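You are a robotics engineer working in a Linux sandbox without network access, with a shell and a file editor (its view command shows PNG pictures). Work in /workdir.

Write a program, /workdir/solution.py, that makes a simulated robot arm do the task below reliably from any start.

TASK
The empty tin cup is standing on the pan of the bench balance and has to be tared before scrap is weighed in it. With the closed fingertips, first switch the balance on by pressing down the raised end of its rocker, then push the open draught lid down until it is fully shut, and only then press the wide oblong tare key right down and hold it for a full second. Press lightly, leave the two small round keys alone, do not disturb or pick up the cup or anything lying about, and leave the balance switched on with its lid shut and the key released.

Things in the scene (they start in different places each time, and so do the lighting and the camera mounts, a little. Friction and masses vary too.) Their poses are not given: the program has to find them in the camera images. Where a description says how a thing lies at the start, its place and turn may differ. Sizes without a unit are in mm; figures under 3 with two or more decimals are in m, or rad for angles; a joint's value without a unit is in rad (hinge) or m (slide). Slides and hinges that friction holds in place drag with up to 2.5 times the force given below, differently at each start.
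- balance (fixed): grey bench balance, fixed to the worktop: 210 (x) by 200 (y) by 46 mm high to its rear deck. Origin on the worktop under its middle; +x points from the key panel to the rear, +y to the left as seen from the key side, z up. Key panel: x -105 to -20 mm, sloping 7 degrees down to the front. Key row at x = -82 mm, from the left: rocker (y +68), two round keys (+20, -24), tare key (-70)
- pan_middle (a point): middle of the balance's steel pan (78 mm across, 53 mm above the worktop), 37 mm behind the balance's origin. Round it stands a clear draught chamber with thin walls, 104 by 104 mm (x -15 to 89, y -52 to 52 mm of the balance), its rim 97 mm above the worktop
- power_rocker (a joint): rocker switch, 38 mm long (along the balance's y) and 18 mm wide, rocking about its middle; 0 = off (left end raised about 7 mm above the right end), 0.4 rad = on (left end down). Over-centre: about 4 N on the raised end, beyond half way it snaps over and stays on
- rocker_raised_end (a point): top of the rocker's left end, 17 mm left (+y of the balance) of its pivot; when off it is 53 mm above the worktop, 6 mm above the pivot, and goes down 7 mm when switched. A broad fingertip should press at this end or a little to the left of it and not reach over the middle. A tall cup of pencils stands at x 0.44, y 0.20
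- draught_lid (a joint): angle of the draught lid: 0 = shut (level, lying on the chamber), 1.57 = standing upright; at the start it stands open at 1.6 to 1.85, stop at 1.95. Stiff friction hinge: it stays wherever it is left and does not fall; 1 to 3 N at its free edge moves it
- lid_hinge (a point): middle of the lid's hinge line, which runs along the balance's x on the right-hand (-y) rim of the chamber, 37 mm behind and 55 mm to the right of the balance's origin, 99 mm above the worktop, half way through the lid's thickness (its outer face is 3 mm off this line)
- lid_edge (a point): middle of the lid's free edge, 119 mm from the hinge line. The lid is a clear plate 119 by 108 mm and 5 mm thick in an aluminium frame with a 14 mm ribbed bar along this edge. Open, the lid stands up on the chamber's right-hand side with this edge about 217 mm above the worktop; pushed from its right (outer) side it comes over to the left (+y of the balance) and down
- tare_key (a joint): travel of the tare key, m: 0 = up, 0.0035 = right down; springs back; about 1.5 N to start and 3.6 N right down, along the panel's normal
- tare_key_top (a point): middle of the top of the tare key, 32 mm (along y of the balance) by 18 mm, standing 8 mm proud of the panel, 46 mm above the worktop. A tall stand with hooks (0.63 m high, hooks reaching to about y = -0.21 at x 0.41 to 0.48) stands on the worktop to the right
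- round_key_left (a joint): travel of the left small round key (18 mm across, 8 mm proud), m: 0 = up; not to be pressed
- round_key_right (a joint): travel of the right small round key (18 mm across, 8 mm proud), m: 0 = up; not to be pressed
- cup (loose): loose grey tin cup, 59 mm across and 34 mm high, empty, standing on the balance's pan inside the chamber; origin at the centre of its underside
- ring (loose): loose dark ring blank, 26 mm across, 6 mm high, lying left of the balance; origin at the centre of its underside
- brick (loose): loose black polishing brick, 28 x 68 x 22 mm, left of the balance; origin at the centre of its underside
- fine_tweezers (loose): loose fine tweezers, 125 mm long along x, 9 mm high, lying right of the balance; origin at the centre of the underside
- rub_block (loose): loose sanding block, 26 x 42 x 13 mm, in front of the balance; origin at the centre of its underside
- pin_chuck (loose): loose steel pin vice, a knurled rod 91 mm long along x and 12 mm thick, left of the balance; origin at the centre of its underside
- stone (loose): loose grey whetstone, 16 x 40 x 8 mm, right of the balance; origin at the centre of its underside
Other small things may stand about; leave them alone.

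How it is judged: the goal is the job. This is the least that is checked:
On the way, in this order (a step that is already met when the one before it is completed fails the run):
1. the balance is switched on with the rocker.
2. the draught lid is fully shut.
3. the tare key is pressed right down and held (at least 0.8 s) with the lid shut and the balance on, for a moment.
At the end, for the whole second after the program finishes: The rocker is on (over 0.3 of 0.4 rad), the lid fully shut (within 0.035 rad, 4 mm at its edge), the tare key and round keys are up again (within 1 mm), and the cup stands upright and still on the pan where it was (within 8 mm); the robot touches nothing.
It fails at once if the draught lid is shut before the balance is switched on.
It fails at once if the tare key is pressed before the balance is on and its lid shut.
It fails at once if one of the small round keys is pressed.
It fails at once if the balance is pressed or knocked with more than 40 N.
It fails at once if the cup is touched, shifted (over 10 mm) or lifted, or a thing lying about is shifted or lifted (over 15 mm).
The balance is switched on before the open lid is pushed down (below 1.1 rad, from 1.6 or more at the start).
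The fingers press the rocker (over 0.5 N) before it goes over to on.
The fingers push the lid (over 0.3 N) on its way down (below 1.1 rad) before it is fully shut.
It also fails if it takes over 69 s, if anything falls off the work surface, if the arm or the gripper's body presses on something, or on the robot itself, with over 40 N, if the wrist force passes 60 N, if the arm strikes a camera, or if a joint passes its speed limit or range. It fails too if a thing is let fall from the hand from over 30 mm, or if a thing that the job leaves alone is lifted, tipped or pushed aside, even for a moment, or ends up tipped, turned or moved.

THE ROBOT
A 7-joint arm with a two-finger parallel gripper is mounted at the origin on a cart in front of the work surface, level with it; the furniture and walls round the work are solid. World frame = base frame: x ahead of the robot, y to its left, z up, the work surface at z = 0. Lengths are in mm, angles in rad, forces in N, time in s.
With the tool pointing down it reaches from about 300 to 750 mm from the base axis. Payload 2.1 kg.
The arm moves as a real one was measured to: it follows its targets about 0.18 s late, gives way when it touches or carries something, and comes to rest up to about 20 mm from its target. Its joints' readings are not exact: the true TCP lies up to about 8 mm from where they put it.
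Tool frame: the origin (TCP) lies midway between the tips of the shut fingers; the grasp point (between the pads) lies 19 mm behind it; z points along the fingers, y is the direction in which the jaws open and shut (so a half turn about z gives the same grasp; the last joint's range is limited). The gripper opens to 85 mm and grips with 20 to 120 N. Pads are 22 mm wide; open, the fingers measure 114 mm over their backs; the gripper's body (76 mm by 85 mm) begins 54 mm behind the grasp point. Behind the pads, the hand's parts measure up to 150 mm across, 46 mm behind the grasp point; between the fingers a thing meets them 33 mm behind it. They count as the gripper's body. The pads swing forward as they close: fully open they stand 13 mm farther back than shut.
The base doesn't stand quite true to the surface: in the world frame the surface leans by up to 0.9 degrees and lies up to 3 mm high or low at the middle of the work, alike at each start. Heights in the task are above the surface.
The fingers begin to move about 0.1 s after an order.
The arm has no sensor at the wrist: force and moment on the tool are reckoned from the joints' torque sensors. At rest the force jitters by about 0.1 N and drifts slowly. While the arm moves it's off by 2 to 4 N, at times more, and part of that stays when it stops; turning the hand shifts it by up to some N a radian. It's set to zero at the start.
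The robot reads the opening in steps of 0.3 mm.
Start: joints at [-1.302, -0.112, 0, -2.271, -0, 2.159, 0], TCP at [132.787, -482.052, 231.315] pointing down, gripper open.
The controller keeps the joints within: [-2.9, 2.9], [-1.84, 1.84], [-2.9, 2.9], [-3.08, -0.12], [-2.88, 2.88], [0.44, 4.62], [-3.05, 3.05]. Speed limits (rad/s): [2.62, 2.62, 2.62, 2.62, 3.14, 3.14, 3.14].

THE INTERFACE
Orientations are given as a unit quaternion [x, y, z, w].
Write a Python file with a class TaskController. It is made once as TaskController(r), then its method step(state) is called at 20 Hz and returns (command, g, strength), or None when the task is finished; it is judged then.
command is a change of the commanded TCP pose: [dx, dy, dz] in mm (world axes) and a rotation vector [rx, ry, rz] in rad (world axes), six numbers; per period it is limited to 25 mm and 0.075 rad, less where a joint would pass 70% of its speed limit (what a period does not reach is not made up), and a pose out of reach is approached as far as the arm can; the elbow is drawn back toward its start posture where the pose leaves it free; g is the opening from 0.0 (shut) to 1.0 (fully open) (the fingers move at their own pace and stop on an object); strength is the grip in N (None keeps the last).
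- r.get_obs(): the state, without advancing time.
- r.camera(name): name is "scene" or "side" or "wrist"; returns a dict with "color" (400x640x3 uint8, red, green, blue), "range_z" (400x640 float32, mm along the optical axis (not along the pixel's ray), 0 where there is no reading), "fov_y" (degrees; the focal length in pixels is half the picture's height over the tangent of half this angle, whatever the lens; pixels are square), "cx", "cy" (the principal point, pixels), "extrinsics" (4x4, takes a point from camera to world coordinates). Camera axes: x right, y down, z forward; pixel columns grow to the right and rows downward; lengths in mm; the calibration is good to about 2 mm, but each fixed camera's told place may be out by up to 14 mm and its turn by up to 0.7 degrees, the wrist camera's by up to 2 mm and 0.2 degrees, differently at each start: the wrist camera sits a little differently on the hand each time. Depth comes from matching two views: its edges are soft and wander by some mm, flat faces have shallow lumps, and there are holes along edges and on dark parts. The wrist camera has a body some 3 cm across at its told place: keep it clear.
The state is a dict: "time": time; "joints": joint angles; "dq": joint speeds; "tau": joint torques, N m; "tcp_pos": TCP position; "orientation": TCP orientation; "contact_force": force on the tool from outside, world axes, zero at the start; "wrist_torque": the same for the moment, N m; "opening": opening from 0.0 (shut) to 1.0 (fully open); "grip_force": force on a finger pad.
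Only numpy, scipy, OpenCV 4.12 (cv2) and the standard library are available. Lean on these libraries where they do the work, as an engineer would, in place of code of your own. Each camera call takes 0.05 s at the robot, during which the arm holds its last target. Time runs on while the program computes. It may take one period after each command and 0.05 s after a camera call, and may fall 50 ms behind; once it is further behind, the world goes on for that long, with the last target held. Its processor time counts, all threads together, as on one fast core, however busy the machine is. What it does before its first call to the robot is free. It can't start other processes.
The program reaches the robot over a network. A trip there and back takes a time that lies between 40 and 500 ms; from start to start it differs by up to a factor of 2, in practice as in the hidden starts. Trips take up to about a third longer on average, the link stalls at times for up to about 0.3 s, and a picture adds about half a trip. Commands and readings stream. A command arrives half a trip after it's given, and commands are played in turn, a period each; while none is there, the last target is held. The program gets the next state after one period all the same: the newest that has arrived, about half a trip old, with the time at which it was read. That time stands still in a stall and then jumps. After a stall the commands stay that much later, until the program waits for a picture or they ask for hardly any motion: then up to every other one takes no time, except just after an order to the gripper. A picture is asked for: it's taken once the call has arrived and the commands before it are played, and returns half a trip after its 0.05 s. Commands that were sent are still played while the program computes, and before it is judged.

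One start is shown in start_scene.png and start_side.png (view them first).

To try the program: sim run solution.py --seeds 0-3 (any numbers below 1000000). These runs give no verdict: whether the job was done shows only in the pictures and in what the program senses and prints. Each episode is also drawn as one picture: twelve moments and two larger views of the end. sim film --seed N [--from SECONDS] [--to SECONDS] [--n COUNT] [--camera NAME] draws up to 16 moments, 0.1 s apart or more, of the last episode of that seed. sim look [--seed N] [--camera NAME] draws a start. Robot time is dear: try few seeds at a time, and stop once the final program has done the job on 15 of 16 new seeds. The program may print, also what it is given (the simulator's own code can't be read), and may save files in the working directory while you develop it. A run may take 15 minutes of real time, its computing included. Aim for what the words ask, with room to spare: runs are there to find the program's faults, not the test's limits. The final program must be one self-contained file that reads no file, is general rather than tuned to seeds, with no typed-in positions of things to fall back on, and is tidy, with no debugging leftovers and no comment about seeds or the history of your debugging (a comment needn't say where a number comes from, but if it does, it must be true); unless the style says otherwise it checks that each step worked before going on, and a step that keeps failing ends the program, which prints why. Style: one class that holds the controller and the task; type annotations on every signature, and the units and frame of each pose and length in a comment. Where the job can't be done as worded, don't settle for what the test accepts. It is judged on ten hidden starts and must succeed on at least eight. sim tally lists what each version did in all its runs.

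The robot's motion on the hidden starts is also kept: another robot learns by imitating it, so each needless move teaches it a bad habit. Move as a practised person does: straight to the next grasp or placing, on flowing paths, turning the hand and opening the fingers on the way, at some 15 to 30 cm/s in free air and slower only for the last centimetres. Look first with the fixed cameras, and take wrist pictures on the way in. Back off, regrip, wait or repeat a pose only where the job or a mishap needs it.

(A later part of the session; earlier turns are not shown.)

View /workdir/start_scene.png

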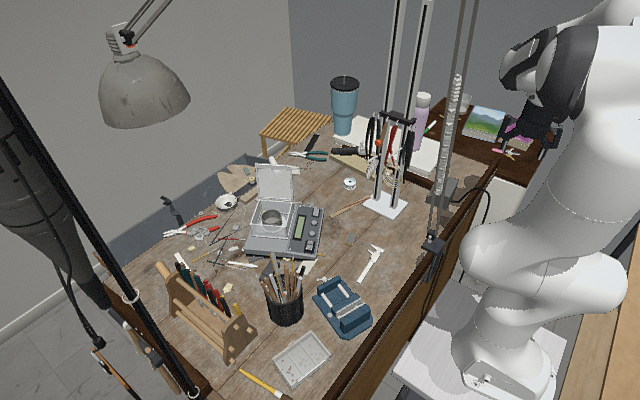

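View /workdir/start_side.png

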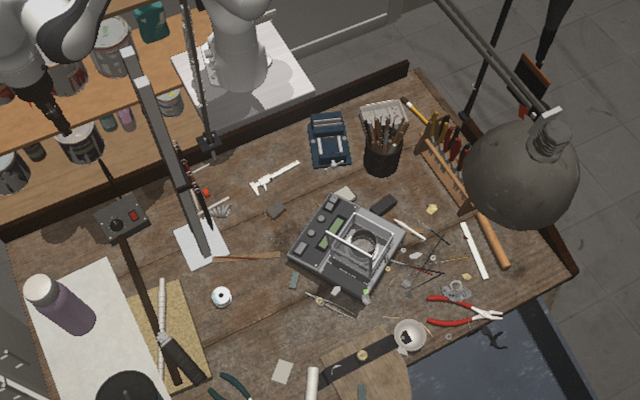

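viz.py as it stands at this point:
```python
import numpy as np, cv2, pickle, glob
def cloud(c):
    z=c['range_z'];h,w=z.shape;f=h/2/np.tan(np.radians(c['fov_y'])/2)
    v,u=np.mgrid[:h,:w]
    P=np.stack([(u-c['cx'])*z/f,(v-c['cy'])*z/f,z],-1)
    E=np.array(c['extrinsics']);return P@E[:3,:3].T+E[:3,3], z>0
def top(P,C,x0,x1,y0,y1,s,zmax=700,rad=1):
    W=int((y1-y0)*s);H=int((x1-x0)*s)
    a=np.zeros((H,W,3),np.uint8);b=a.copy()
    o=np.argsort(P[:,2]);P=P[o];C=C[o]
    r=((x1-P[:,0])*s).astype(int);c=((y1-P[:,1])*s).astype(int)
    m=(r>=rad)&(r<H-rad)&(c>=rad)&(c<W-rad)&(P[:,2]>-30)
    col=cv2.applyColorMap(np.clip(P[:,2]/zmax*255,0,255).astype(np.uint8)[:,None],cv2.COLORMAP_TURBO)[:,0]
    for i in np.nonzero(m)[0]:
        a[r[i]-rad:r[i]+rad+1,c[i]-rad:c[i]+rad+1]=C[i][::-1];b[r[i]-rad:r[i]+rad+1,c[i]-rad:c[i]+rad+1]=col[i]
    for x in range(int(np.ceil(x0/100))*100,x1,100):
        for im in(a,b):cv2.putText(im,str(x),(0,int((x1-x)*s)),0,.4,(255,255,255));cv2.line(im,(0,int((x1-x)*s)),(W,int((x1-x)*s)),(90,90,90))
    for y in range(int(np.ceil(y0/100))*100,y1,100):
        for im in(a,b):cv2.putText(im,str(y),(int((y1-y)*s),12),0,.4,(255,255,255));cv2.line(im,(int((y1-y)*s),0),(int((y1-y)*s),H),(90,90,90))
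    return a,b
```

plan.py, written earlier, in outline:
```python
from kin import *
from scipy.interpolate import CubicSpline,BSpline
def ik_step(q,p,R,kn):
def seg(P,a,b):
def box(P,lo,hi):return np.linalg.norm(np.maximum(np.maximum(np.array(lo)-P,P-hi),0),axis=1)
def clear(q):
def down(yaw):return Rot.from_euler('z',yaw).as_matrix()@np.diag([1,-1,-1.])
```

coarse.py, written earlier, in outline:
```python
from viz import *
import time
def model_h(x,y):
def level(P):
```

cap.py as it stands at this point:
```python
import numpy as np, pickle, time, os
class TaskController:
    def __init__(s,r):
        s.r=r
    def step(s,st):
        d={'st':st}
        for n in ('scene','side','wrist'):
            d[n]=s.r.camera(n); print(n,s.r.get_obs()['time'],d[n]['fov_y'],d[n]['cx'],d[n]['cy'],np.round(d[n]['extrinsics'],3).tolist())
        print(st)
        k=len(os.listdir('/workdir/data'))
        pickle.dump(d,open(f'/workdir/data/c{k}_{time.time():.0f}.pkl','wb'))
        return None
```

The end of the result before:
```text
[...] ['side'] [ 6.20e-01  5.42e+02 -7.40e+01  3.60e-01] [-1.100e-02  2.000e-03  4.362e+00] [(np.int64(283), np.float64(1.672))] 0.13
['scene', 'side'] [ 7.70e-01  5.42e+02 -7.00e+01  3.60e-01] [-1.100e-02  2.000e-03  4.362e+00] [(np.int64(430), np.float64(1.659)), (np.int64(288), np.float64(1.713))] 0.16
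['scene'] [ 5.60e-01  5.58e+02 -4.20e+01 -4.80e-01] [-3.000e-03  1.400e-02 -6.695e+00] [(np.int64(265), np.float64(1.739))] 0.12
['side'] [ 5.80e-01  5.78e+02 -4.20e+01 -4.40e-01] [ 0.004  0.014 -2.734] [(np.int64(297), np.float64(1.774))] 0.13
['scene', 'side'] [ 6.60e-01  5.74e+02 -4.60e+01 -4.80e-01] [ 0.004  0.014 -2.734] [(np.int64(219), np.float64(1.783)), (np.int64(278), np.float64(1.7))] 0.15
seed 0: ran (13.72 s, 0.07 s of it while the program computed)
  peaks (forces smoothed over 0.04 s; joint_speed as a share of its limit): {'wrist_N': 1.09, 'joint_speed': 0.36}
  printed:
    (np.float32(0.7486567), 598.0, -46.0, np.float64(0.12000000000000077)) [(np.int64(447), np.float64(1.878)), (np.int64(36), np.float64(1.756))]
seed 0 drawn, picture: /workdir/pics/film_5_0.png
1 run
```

```bash
cd /workdir; cat > v4.py <<'E'
from viz import *
from plan import *
import sys
np.set_printoptions(precision=2,suppress=True,linewidth=190)
log,pics,b=pickle.load(open(glob.glob('data/p_*.pkl')[0],'rb'))
for i,(st,p,R) in enumerate(log):
    if i%4==0:print(i,round(st['time'],2),p.round(0),(st['tcp_pos']-p).round(1),Rot.from_matrix(Rot.from_quat(st['orientation']).as_matrix()@R.T).as_rotvec()*10,st['joints'],st['contact_force'].round(1),clear(st['joints'])[0][:3].round(),round(st['opening'],2))
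rows=[]
for k,c,st in pics[1:]:
    print(k,st['time'],st['tcp_pos'])
    T=np.eye(4);T[:3,:3]=Rot.from_quat(st['orientation']).as_matrix();T[:3,3]=st['tcp_pos'];print((np.linalg.inv(T)@c['extrinsics'])[:3,3],c.keys())
    P,m=cloud(c);h=cv2.applyColorMap(np.clip(P[...,2]/110*255,0,255).astype(np.uint8),cv2.COLORMAP_TURBO);h[~m]=0
    rows.append(np.hstack([c['color'][...,::-1],h]))
cv2.imwrite('pics/w.png',np.vstack(rows[1:]))
E
python3 v4.py
```

View /workdir/pics/w.png

View /workdir/pics/film_5_0.png

```text
0 0.0 [ 133. -481.  232.] [-0.1  0.1 -2.9] [ 0.05  0.01 -0.  ] [-1.3  -0.11  0.   -2.27 -0.    2.16  0.  ] [0. 0. 0.] [ 98. 161. 200.] 1.0
4 0.61 [ 130. -468.  238.] [  2.8 -13.4  -9. ] [ 0.05  0.01 -0.1 ] [-1.3  -0.11 -0.   -2.27 -0.    2.16 -0.  ] [ 0.1 -0.2  0.2] [ 98. 161. 200.] 0.99
8 0.8 [ 124. -436.  252.] [  8.9 -44.8 -23.6] [ 0.06  0.02 -0.34] [-1.3  -0.11 -0.   -2.27 -0.    2.16  0.  ] [ 0.  -0.1  0.5] [ 98. 161. 200.] 0.69
12 1.01 [ 116. -391.  272.] [ 13.5 -77.7 -40.9] [ 0.12  0.04 -0.72] [-1.3  -0.14  0.   -2.3  -0.    2.15 -0.  ] [ 1.3 -1.2 -1.6] [ 94. 161. 200.] 0.31
16 1.2 [ 110. -345.  292.] [ 13.4 -91.  -43.9] [ 0.21  0.07 -0.98] [-1.3  -0.25  0.   -2.37 -0.    2.09 -0.02] [ 0.6  0.1 -1.8] [ 82. 161. 200.] 0.0
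20 1.41 [ 106. -299.  312.] [  9.8 -88.6 -36.2] [ 0.22  0.1  -1.16] [-1.28 -0.43  0.   -2.46 -0.    2.01 -0.05] [-0.9  1.8 -1.8] [ 68. 168. 200.] 0.0
24 1.6 [ 106. -252.  331.] [  4.5 -88.4 -32.7] [ 0.22  0.13 -1.43] [-1.26 -0.6   0.01 -2.54 -0.    1.91 -0.08] [-1.5  1.5 -1.7] [ 54. 179. 190.] 0.0
28 1.8 [ 109. -205.  348.] [ -2.7 -87.7 -29.5] [ 0.23  0.2  -1.74] [-1.23 -0.77  0.01 -2.59  0.    1.79 -0.11] [-1.4 -0.6 -1.8] [ 41. 198. 171.] 0.0
32 2.0 [ 116. -156.  362.] [ -9.3 -87.6 -24. ] [ 0.23  0.25 -2.09] [-1.18 -0.93  0.03 -2.63  0.01  1.67 -0.14] [-2.8  1.3 -2.5] [ 49. 209. 150.] 0.0
36 2.21 [ 127. -108.  371.] [-15.8 -86.3 -15.8] [ 0.21  0.24 -2.44] [-1.12 -1.08  0.05 -2.65  0.03  1.54 -0.17] [-6.   1.4 -1.1] [ 64. 224. 125.] 0.0
40 2.41 [148. -62. 373.] [-26.7 -82.9  -5. ] [ 0.18  0.23 -2.82] [-1.03 -1.2   0.08 -2.65  0.07  1.43 -0.19] [-6.2 -0.6 -2.3] [ 72. 242.  99.] 0.0
44 2.61 [181. -25. 367.] [-43.9 -71.6   8.3] [ 0.09  0.17 -3.02] [-0.9  -1.29  0.13 -2.65  0.12  1.35 -0.19] [-5.3 -1.1 -0.7] [ 70. 238.  69.] 0.0
48 2.81 [223.  -1. 354.] [-63.3 -50.7  20.1] [-0.01  0.09 -2.67] [-0.74 -1.32  0.19 -2.66  0.18  1.34 -0.19] [-8.1 -2.3 -1.3] [ 50. 234.  42.] 0.0
52 3.01 [269.  10. 336.] [-78.7 -28.9  29.2] [-0.17 -0.11 -2.08] [-0.58 -1.29  0.25 -2.67  0.23  1.41 -0.18] [-9.8 -1.2 -1.6] [ 59. 236.  27.] 0.0
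56 3.21 [315.  14. 316.] [-83.  -15.   35.4] [-0.24 -0.29 -1.48] [-0.45 -1.18  0.28 -2.67  0.25  1.55 -0.17] [-10.   -3.5  -0.8] [ 77. 229.  36.] 0.0
60 3.41 [360.  12. 293.] [-82.4  -4.5  34.1] [-0.12 -0.28 -1.14] [-0.37 -1.    0.3  -2.67  0.25  1.71 -0.17] [-12.2  -3.4  -1.2] [ 92. 214.  68.] 0.0
64 3.61 [404.   8. 268.] [-80.9   4.   36.4] [ 0.01 -0.22 -0.96] [-0.34 -0.82  0.31 -2.64  0.23  1.86 -0.17] [-11.2  -4.3  -2.9] [110. 197. 104.] 0.0
68 3.8 [444.   4. 237.] [-79.6   5.5  45.1] [ 0.   -0.17 -0.76] [-0.32 -0.64  0.31 -2.59  0.2   1.98 -0.18] [-10.9  -5.   -0.5] [118. 187. 135.] 0.0
72 4.0 [478.   2. 204.] [-72.    3.3  53.1] [-0.01 -0.12 -0.52] [-0.32 -0.46  0.31 -2.53  0.16  2.09 -0.18] [-12.1  -2.9   0.3] [113. 182. 171.] 0.0
76 4.21 [496.   2. 179.] [-50.   -0.6  44.9] [ 0.01 -0.07 -0.18] [-0.31 -0.28  0.31 -2.46  0.11  2.19 -0.18] [-9.7 -3.5 -0.9] [119. 170. 212.] 0.0
80 4.4 [501.   3. 171.] [-27.1  -1.2  20.9] [0.08 0.02 0.05] [-0.31 -0.14  0.31 -2.41  0.06  2.27 -0.17] [-11.5  -5.7  -2.7] [115. 155. 246.] 0.0
84 4.81 [501.   3. 171.] [-7.2  2.3 -8.5] [0.18 0.16 0.13] [-0.28 -0.02  0.28 -2.36  0.03  2.32 -0.15] [-11.9  -5.4  -0.4] [102. 150. 255.] 0.0
88 5.01 [501.   3. 171.] [-5.4  2.7 -7. ] [0.18 0.12 0.13] [-0.27 -0.02  0.27 -2.35  0.03  2.32 -0.15] [-12.   -5.2  -1.4] [102. 151. 256.] 0.0
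92 5.2 [501.   3. 171.] [-5.3  2.8 -6.8] [0.18 0.12 0.13] [-0.25 -0.02  0.26 -2.35  0.03  2.32 -0.15] [-12.2  -5.3  -1.4] [102. 151. 257.] 0.0
96 5.41 [501.   3. 171.] [-5.2  2.7 -6.8] [0.17 0.12 0.13] [-0.23 -0.02  0.24 -2.35  0.03  2.32 -0.15] [-12.   -5.2  -1.2] [102. 151. 258.] 0.0
100 5.61 [501.   3. 171.] [-5.2  2.7 -6.7] [0.17 0.12 0.13] [-0.22 -0.02  0.22 -2.35  0.03  2.32 -0.15] [-11.9  -5.3  -1.2] [102. 151. 260.] 0.0
104 6.01 [502.   7. 161.] [-6.  -1.5  2.8] [0.17 0.11 0.13] [-0.2  -0.02  0.2  -2.35  0.03  2.32 -0.15] [-12.   -5.3  -1.3] [102. 151. 261.] 0.0
108 6.21 [504.  16. 140.] [ -7.8 -10.1  23.3] [0.17 0.12 0.12] [-0.19 -0.02  0.19 -2.35  0.03  2.32 -0.15] [-11.5  -6.   -1. ] [102. 151. 262.] 0.0
112 6.41 [505.  25. 119.] [ -6.5 -13.2  35.5] [0.15 0.09 0.12] [-0.17  0.    0.19 -2.35  0.02  2.35 -0.13] [-10.2  -5.9   0.6] [104. 156. 263.] 0.0
116 6.61 [506.  30. 110.] [-4.1 -6.8 22.5] [0.15 0.1  0.12] [-0.15  0.05  0.19 -2.36  0.01  2.4  -0.1 ] [-10.7  -4.9  -0.2] [108. 165. 265.] 0.0
120 6.8 [506.  30. 110.] [-2.9  1.3  1.7] [0.17 0.15 0.13] [-0.12  0.1   0.18 -2.36 -0.    2.44 -0.08] [-12.   -3.7  -1.1] [107. 173. 267.] 0.0
124 7.0 [506.  30. 110.] [-3.1  3.4 -5.9] [0.17 0.19 0.13] [-0.11  0.12  0.17 -2.36 -0.    2.46 -0.07] [-11.8  -3.3  -0.6] [107. 175. 268.] 0.0
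128 7.21 [506.  30. 110.] [-2.8  2.4 -5.9] [0.16 0.18 0.11] [-0.1   0.12  0.16 -2.36 -0.    2.46 -0.07] [-11.8  -3.1  -0.4] [107. 174. 269.] 0.0
132 7.41 [506.  30. 110.] [-2.8  2.1 -6. ] [0.15 0.18 0.11] [-0.09  0.12  0.15 -2.36 -0.    2.46 -0.07] [-11.6  -3.4  -0.5] [107. 174. 270.] 0.0
136 7.81 [506.  30. 107.] [-2.8  1.9 -3. ] [0.13 0.18 0.12] [-0.08  0.12  0.13 -2.36 -0.    2.46 -0.07] [-10.8  -3.1  -0.8] [108. 174. 271.] 0.0
140 8.01 [506.  30. 100.] [-2.6  1.8  3.9] [0.12 0.18 0.11] [-0.07  0.12  0.13 -2.36 -0.    2.46 -0.07] [-10.9  -3.1  -0.5] [108. 174. 271.] 0.0
144 8.21 [506.  30.  93.] [-1.7  1.7  9.8] [0.12 0.15 0.11] [-0.06  0.12  0.12 -2.36 -0.    2.47 -0.07] [-10.9  -3.3   0.2] [108. 174. 272.] 0.0
148 8.41 [506.  30.  90.] [-1.4  1.8  6.6] [0.13 0.14 0.11] [-0.05  0.14  0.11 -2.36 -0.    2.48 -0.07] [-11.7  -4.2   0.8] [107. 174. 273.] 0.0
152 8.61 [506.  30.  90.] [-1.5  1.9 -0.8] [0.13 0.16 0.11] [-0.05  0.15  0.1  -2.36 -0.    2.5  -0.07] [-10.6  -4.7   0.2] [103. 174. 273.] 0.0
156 8.8 [506.  30.  90.] [-1.6  1.8 -3.3] [0.13 0.17 0.11] [-0.04  0.16  0.1  -2.36 -0.    2.5  -0.07] [-10.5  -4.6   0.3] [102. 174. 274.] 0.0
160 9.01 [506.  27.  93.] [-1.6  4.1 -6.4] [0.12 0.17 0.11] [-0.04  0.16  0.09 -2.36 -0.    2.5  -0.07] [-10.8  -4.6   0.4] [102. 174. 274.] 0.0
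164 9.21 [507.  11. 114.] [ -2.   20.1 -27.1] [0.11 0.17 0.11] [-0.03  0.16  0.09 -2.36 -0.    2.5  -0.07] [-10.9  -4.7   0.5] [102. 173. 274.] 0.0
168 9.41 [507. -14. 145.] [ -1.5  39.1 -56.6] [0.09 0.13 0.01] [-0.03  0.15  0.07 -2.36 -0.    2.5  -0.07] [-11.1  -3.6  -1.8] [103. 168. 274.] 0.0
172 9.61 [508. -38. 176.] [  0.7  46.1 -69.1] [ 0.04  0.05 -0.13] [-0.03  0.12  0.05 -2.35 -0.    2.47 -0.09] [-11.   -5.1  -2.2] [100. 151. 274.] 0.0
176 9.81 [509. -54. 197.] [  2.   36.7 -56. ] [-0.01  0.02 -0.16] [-0.05  0.06  0.02 -2.33 -0.    2.38 -0.14] [-9.4 -6.  -0.2] [ 90. 128. 273.] 0.0
180 10.01 [509. -57. 200.] [  2.1  15.2 -27.3] [-0.02 -0.01 -0.18] [-0.08  0.   -0.   -2.3  -0.    2.31 -0.18] [-11.8  -6.5  -0.9] [ 79. 112. 271.] 0.0
184 10.21 [509. -57. 200.] [ 2.2  2.4 -9.7] [-0.02 -0.05 -0.19] [-0.09 -0.02 -0.01 -2.28 -0.    2.27 -0.2 ] [-9.8 -4.7 -0.7] [ 73. 109. 270.] 0.0
188 10.41 [509. -57. 200.] [ 2.   1.7 -8.3] [-0.02 -0.05 -0.19] [-0.09 -0.02 -0.02 -2.28 -0.    2.26 -0.21] [-9.5 -4.6 -1.4] [ 73. 109. 270.] 0.0
192 10.82 [510. -63. 206.] [  0.3   7.8 -14.6] [-0.02 -0.04 -0.19] [-0.09 -0.02 -0.02 -2.28 -0.    2.26 -0.21] [-9.4 -4.8 -0.8] [ 72. 109. 270.] 0.0
196 11.03 [514. -77. 221.] [ -3.5  22.1 -29.3] [-0.02 -0.04 -0.18] [-0.09 -0.02 -0.02 -2.28 -0.    2.26 -0.21] [-9.5 -4.2 -1.3] [ 72. 109. 270.] 0.0
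200 11.22 [518. -95. 239.] [ -6.1  32.6 -40.4] [-0.02 -0.01 -0.16] [-0.1  -0.02 -0.02 -2.26 -0.    2.24 -0.22] [-10.9  -4.4  -2.7] [ 69. 107. 269.] 0.0
204 11.42 [ 522. -109.  254.] [ -5.3  30.7 -40. ] [-0.02 -0.   -0.16] [-0.12 -0.02 -0.03 -2.22 -0.    2.19 -0.25] [-11.2  -4.4  -2.4] [ 61.  99. 268.] 0.0
208 11.62 [ 524. -115.  260.] [ -2.   17.7 -27. ] [-0.02 -0.02 -0.18] [-0.14 -0.03 -0.05 -2.17 -0.    2.14 -0.28] [-10.9  -3.6  -0.9] [ 52.  80. 266.] 0.0
212 11.82 [ 524. -115.  260.] [  1.    5.4 -13.2] [-0.02 -0.04 -0.18] [-0.15 -0.03 -0.05 -2.13 -0.    2.11 -0.31] [-8.9 -4.5 -1.4] [ 47.  67. 265.] 0.0
216 12.02 [ 524. -115.  260.] [ 2.1  2.5 -9.1] [-0.02 -0.05 -0.18] [-0.16 -0.03 -0.05 -2.12 -0.    2.1  -0.31] [-8.2 -4.5 -2.5] [ 45.  65. 265.] 0.0
81 4.6583 [491.42   4.36 164.1 ]
[ -69.67  -16.82 -149.09] dict_keys(['color', 'range_z', 'fov_y', 'cx', 'cy', 'extrinsics'])
101 5.8583 [495.85   5.46 163.92]
[ -64.74  -16.62 -142.41] dict_keys(['color', 'range_z', 'fov_y', 'cx', 'cy', 'extrinsics'])
133 7.65 [503.51  31.57 103.91]
[ -64.77  -16.65 -142.43] dict_keys(['color', 'range_z', 'fov_y', 'cx', 'cy', 'extrinsics'])
189 10.6667 [510.52 -55.07 191.64]
[ -64.75  -16.62 -142.4 ] dict_keys(['color', 'range_z', 'fov_y', 'cx', 'cy', 'extrinsics'])
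219 12.375 [ 525.68 -112.9   250.89]
[ -64.75  -16.64 -142.39] dict_keys(['color', 'range_z', 'fov_y', 'cx', 'cy', 'extrinsics'])
```

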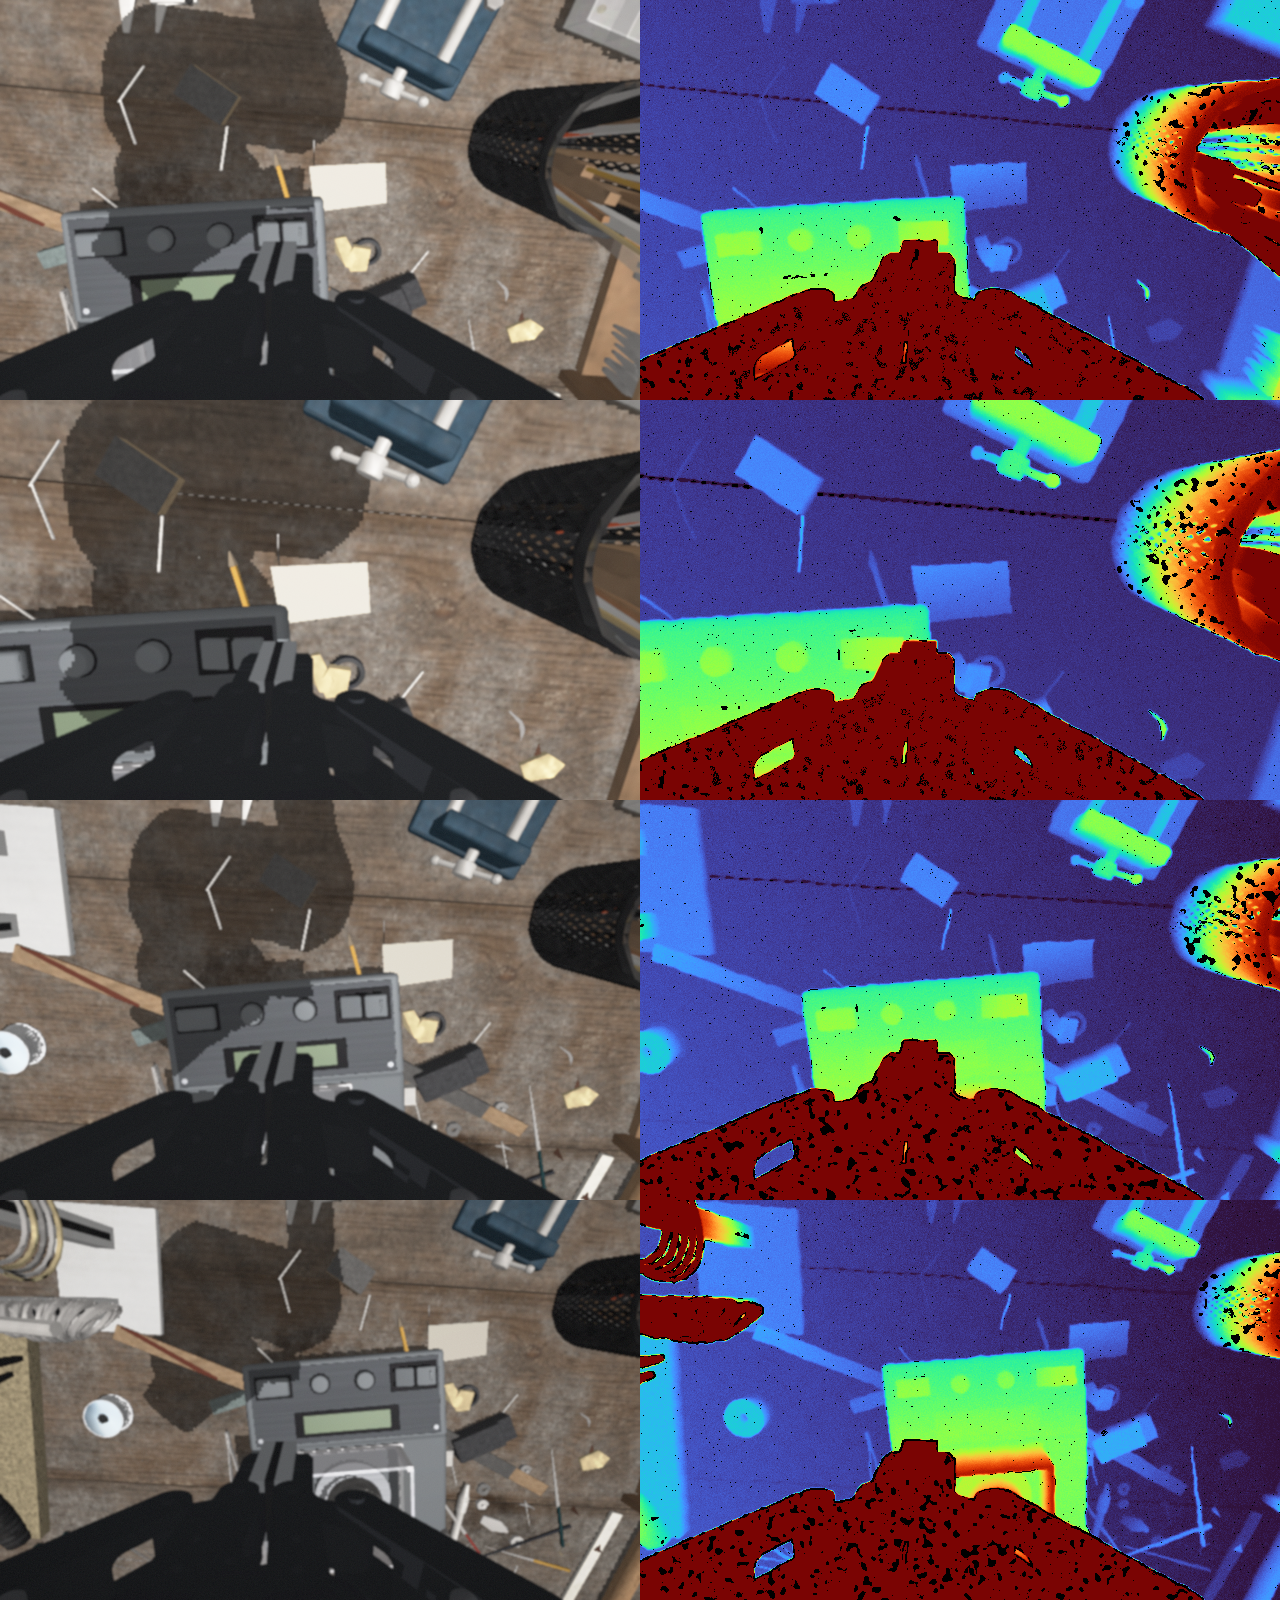

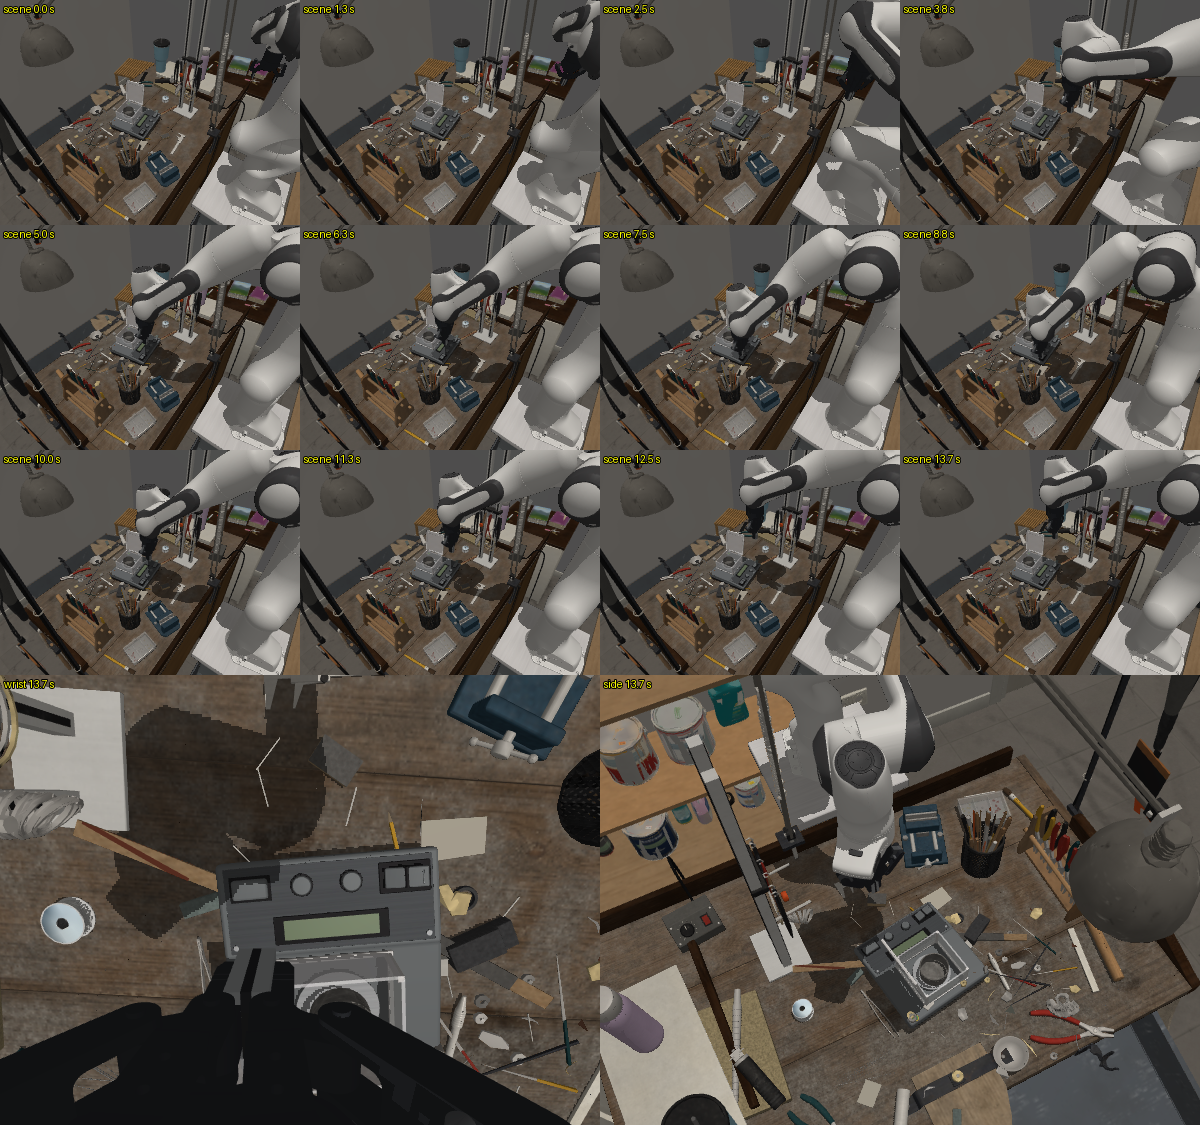

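```bash
cd /workdir; cat > v5.py <<'E'
from viz import *
from plan import *
np.set_printoptions(precision=1,suppress=True,linewidth=220)
log,pics,b=pickle.load(open(glob.glob('data/p_*.pkl')[0],'rb'))
ims=[]
for k,c,st in pics[1:]:
    P,m=cloud(c);m&=c['range_z']>175
    R=Rot.from_euler('z',.19).as_matrix();Q=(P[m]-[b[1],b[2],0])@R;C=c['color'][m]
    h=Q[:,2]-(46+(Q[:,0]+20)*.1228);s=(Q[:,0]>-98)&(Q[:,0]<-28)&(abs(Q[:,1])<85)&(abs(h)<15);w=s.copy()
    A=np.c_[Q[:,:2],np.ones(len(Q))]
    for tol in(4,2,1.5,1.5):
        co=np.linalg.lstsq(A[w],h[w],rcond=None)[0];r=h-A@co;w=s&(abs(r)<tol)
    print(co*[1000,1000,1],r[w].std())
    Q2=Q.copy();Q2[:,2]=np.clip(r+4,-10,30)
    a,bb=top(Q2,C,-120,-10,-115,115,3.5,18,2);ims.append(np.hstack([a,bb]))
    s=abs(Q[:,0]+84)<4
    print(np.array([np.median(r[s&(abs(Q[:,1]-y)<1)]) for y in range(40,106,2)]))
cv2.imwrite('pics/w.png',np.vstack(ims))
c=pics[2][1];P,m=cloud(c);st=pics[2][2];R=Rot.from_quat(st['orientation']).as_matrix();T=(P[m]-st['tcp_pos'])@R;T=T[T[:,2]<3]
for z in range(0,-90,-5):
    s=abs(T[:,2]-z)<2.5
    if s.sum()>5:print(z,s.sum(),np.percentile(T[s,0],[2,50,98]),np.percentile(T[s,1],[1,99]))
E
python3 v5.py 2>/dev/null
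```

View /workdir/pics/w.png

```text
[22.6 -6.8  6.2] 0.69964950343813
[-34.7 -16.7 -34.8 -25.8 -35.1 -15.2 -35.3 -26.7 -19.5 -13.4  -8.1 -28.3 -30.2 -35.  -14.9 -35.1 -35.  -12.2 -35.3 -35.1 -35.4 -24.  -25.5 -15.2 -24.9 -24.6 -26.3 -26.1 -26.6 -26.9 -26.6 -26.7 -26.8]
[21.7 -7.   6. ] 0.7048187922952808
[-30.3 -35.  -14.  -34.8 -35.  -35.2 -35.1 -15.8 -34.3 -13.   -5.3 -29.8 -17.5 -20.1 -35.1 -19.6 -35.1 -34.9 -33.7 -17.2 -17.  -18.6 -25.  -24.2 -24.8 -24.8 -25.7 -26.1 -26.8 -26.7 -27.1 -26.8 -26.6]
[19.4 -6.3  5.4] 0.6856394688618672
[-34.7 -35.1 -34.3 -35.2 -35.1 -34.9 -35.5 -35.3 -35.1 -11.   -9.7 -28.8 -31.3 -35.4 -35.2 -35.5 -22.  -35.  -34.7 -34.2 -35.1 -22.3 -16.7 -19.8 -24.2 -24.4 -25.5 -25.9 -25.7 -26.1 -26.  -26.3 -26.2]
[ 14.4 -12.8   5. ] 0.7032169358368099
[ -5.1  -3.4  -4.1  -2.9  -3.7 -11.1  -4.   -3.2  -4.1  -8.3  -2.5  -2.1  -7.3  -3.   -5.   -3.3  -7.6 -11.6  -4.5  -5.6  -3.8 -23.6  -6.   -1.7  -5.9 -24.9 -26.  -26.9 -26.9 -27.5 -27.5 -27.4 -28.1]
[ 16.8 -16.3   4.7] 0.7267024773114085
[ -0.4  -0.1  -0.   -0.   -0.    0.1  -0.5  -0.7  -0.7  -0.4  -0.7  -0.9  -0.6  -0.5  -0.7  -0.7  -0.6  -1.   -0.7  -0.7  -1.4  -0.7  -0.9  -4.2  -9.  -18.7 -25.6 -25.8 -26.2 -28.2 -28.7 -27.5 -28.8]
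0 71 [-32.1  -7.7  44.7] [-145.5   73.3]
-5 93 [-31.5  -9.1  41.9] [-142.4  100.5]
-10 296 [-10.   -9.2  28. ] [-39.8  73.4]
-15 352 [-10.   -6.1  31.2] [-30.4  57.2]
-20 404 [-9.9 -6.2 13.5] [-37.9  61.2]
-25 478 [-10.1  -6.4  25.8] [-38.4  59.1]
-30 409 [-10.2  -9.2  16.4] [-37.4  53.2]
-35 411 [-10.2  -9.4  23.6] [-50.4  68.6]
-40 762 [-10.9  -6.4  18.7] [-37.4  49. ]
-45 1182 [-12.4 -10.2  13.1] [-37.6  42.3]
-50 2534 [-12.4 -10.2  10.1] [-37.1  40.7]
-55 4736 [-11.7  -7.9   9.6] [-37.4  37.1]
-60 3485 [-11.7  -8.8   9.5] [-42.6  40.2]
-65 3121 [-15.5 -10.3   9.3] [-46.8  44.8]
-70 5026 [-16.1 -10.4   2.9] [-49.5  46.3]
-75 6276 [-16.1 -10.3   0.2] [-53.7  49.4]
-80 6286 [-16.2 -10.5  -4.2] [-56.9  47.4]
-85 5156 [-16.3 -11.7  -9. ] [-60.3  43.9]
```

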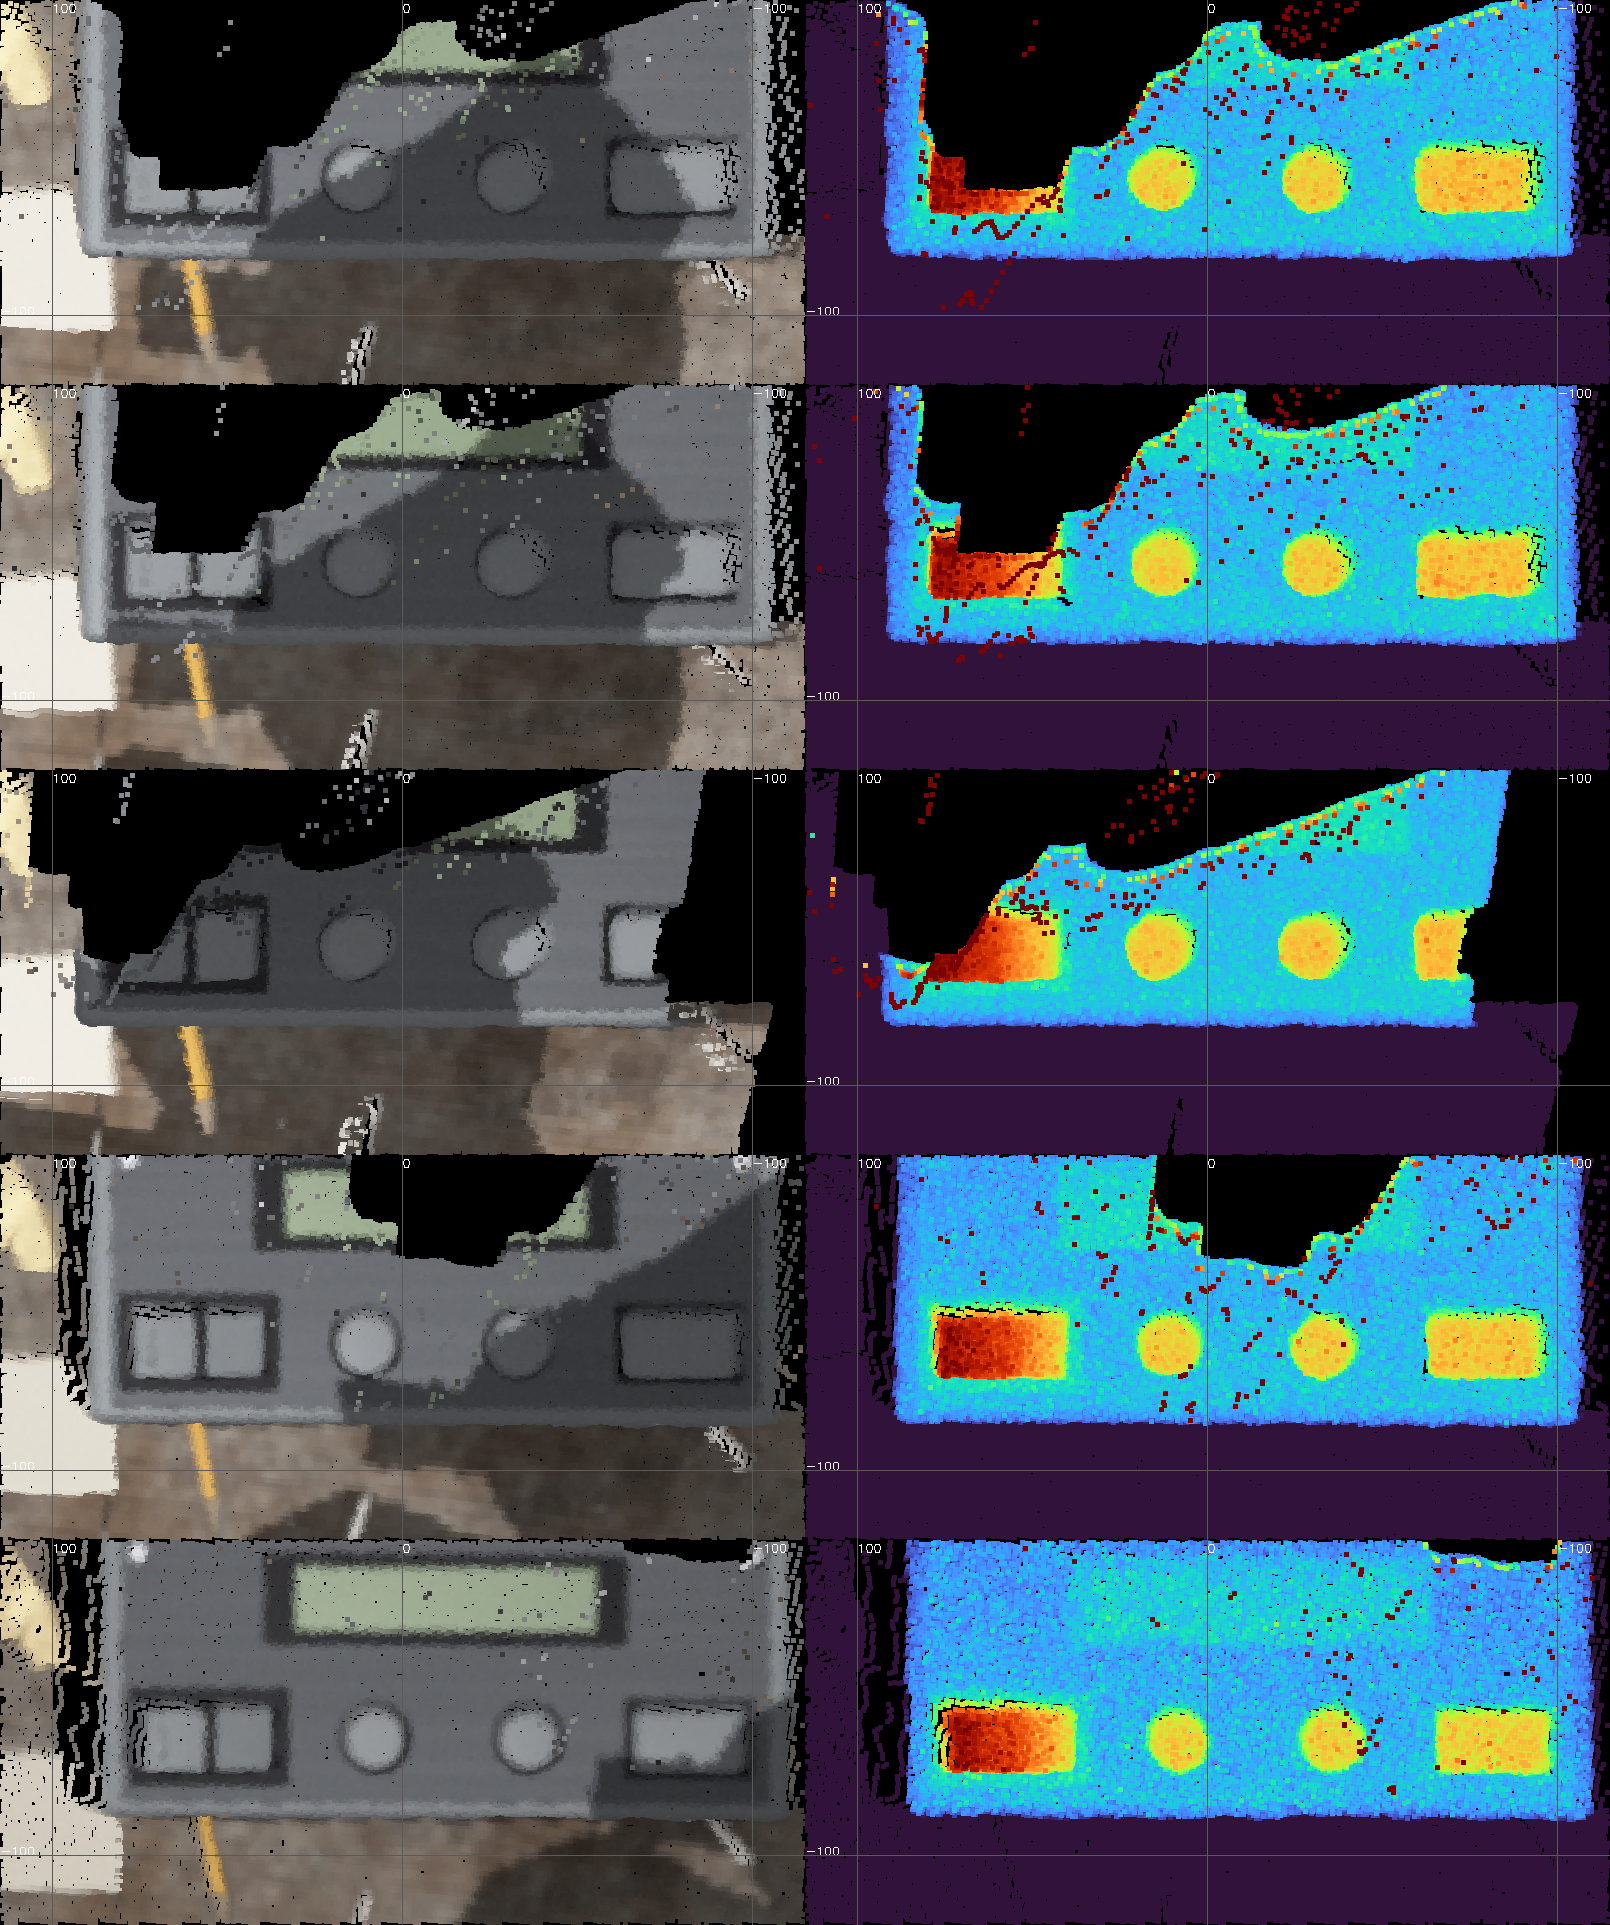

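```bash
cd /workdir; sed -i '/print(st)/d; s/; print(n,.*$//' cap.py; sed -i "s/c{k}_{time.time():.0f}/d{d['scene']['extrinsics'][0][3]:.3f}/" cap.py; sim run cap.py --seeds 4-13 | grep -c ran; cat > v6.py <<'E'
from coarse import *
Ps=[];Cs=[]
for f in sorted(glob.glob('data/[cd]*.pkl')):
    d=pickle.load(open(f,'rb'));o=[]
    for n in('scene','side'):
        r=coarse([d[n]]);o.append((np.round(r[0],2).tolist(),[(int(a),float(b)) for a,b in r[2]]))
    print(o)
log,pics,b=pickle.load(open(glob.glob('data/p_*.pkl')[0],'rb'))
ims=[]
for cs in ([d['scene']],[d['side']],[p[1] for p in pics[1:]]):
    Ps=[];Cs=[]
    for c in cs:
        P,m=cloud(c);z=c['range_z'];k=np.ones((3,3),np.uint8);m&=((cv2.dilate(z,k)-cv2.erode(z,k))<30)&(P[...,2]>70)&(abs(P[...,1])>130);Ps.append(P[m]);Cs.append(c['color'][m])
    a,bb=top(np.vstack(Ps),np.vstack(Cs),330,580,-350,300,2,400,2);ims.append(bb)
cv2.imwrite('pics/w.png',np.vstack(ims))
c=pics[2][1];P,m=cloud(c);st=pics[2][2];z=c['range_z'];m&=((cv2.dilate(z,k)-cv2.erode(np.where(z>0,z,1e4).astype('f'),k))<8);R=Rot=None
from scipy.spatial.transform import Rotation as Rot
R=Rot.from_quat(st['orientation']).as_matrix();T=(P[m]-st['tcp_pos'])@R;T=T[T[:,2]<10]
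for z in range(0,-100,-5):
    s=abs(T[:,2]-z)<2.5
    if s.sum()>5:print(z,s.sum(),np.percentile(T[s,0],[2,50,98]).round(1),np.percentile(T[s,1],[.5,99.5]).round(1))
E
python3 v6.py
```

View /workdir/pics/w.png

```text
10
[([0.53, 606.0, -14.0, -0.24], [(288, 1.628)]), ([0.64, 606.0, -22.0, -0.24], [(87, 1.621)])]
[([0.54, 602.0, -54.0, 0.12], [(432, 1.788)]), ([0.66, 598.0, -42.0, 0.16], [(40, 1.829)])]
[([0.53, 550.0, -66.0, 0.36], [(471, 1.668)]), ([0.62, 542.0, -74.0, 0.36], [(283, 1.672)])]
[([0.56, 558.0, -42.0, -0.48], [(265, 1.739)]), ([0.58, 578.0, -42.0, -0.44], [(297, 1.774)])]
[([0.54, 570.0, -62.0, -0.04], [(376, 1.645)]), ([0.65, 574.0, -58.0, -0.04], [(104, 1.711)])]
[([0.5, 634.0, -118.0, -0.08], [(294, 1.597)]), ([0.68, 646.0, -118.0, -0.04], [(65, 1.674)])]
[([0.52, 582.0, 18.0, -0.44], [(254, 1.709)]), ([0.62, 574.0, 30.0, -0.44], [(143, 1.71)])]
[([0.49, 626.0, 46.0, 0.4], [(432, 1.768)]), ([0.63, 606.0, 38.0, 0.36], [(200, 1.805)])]
[([0.53, 562.0, -90.0, 0.2], [(434, 1.744)]), ([0.65, 558.0, -86.0, 0.2], [(67, 1.829)])]
[([0.53, 650.0, -58.0, -0.04], [(330, 1.638)]), ([0.67, 650.0, -62.0, -0.04], [(185, 1.638)])]
[([0.54, 558.0, -38.0, -0.4], [(306, 1.719)]), ([0.61, 554.0, -46.0, -0.36], [(219, 1.738)])]
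[([0.55, 578.0, -34.0, 0.04], [(380, 1.621)]), ([0.62, 566.0, -34.0, 0.04], [(213, 1.681)])]
[([0.51, 618.0, 34.0, 0.12], [(411, 1.659)]), ([0.62, 606.0, 38.0, 0.16], [(283, 1.732)])]
[([0.53, 614.0, -46.0, 0.24], [(453, 1.804)]), ([0.64, 610.0, -38.0, 0.24], [(45, 1.872)])]
0 17 [-32.1 -31.8 -30.9] [-144.1 -141.6]
-5 23 [-31.8  -9.5  -8.6] [-142.5    4.5]
-10 214 [-10.   -9.4  -5.1] [-12.7  10.4]
-15 291 [-10.   -8.8  -5. ] [-13.9  11.5]
-20 348 [-9.9 -8.4 -5.1] [-14.   11.5]
-25 416 [-10.1  -8.9  -5. ] [-14.1  11.7]
-30 345 [-10.2  -9.4  -5.4] [-14.1  11.2]
-35 291 [-10.2  -9.6  -4.1] [-7.9  4.9]
-40 577 [-11.   -7.2   8.4] [-14.4  25.4]
-45 959 [-12.5 -10.4   5.6] [-21.3  24.1]
-50 2243 [-12.4 -10.3   9.1] [-33.5  30.1]
-55 4406 [-11.8  -8.6   9.4] [-36.9  34.4]
-60 3089 [-11.4  -9.3   9.5] [-41.   38.4]
-65 2736 [-15.6 -10.4   9.4] [-45.4  42.6]
-70 4726 [-16.1 -10.5   2.7] [-49.   45.8]
-75 6079 [-16.1 -10.3   0.2] [-53.2  49.6]
-80 6142 [-16.2 -10.5  -4.1] [-56.9  48.1]
-85 5078 [-16.3 -11.7  -9. ] [-60.7  44.6]
-90 1958 [-17.2 -15.7 -12.5] [-58.   16.3]
-95 474 [-18.8 -17.8 -17. ] [-19.2  16.5]
```

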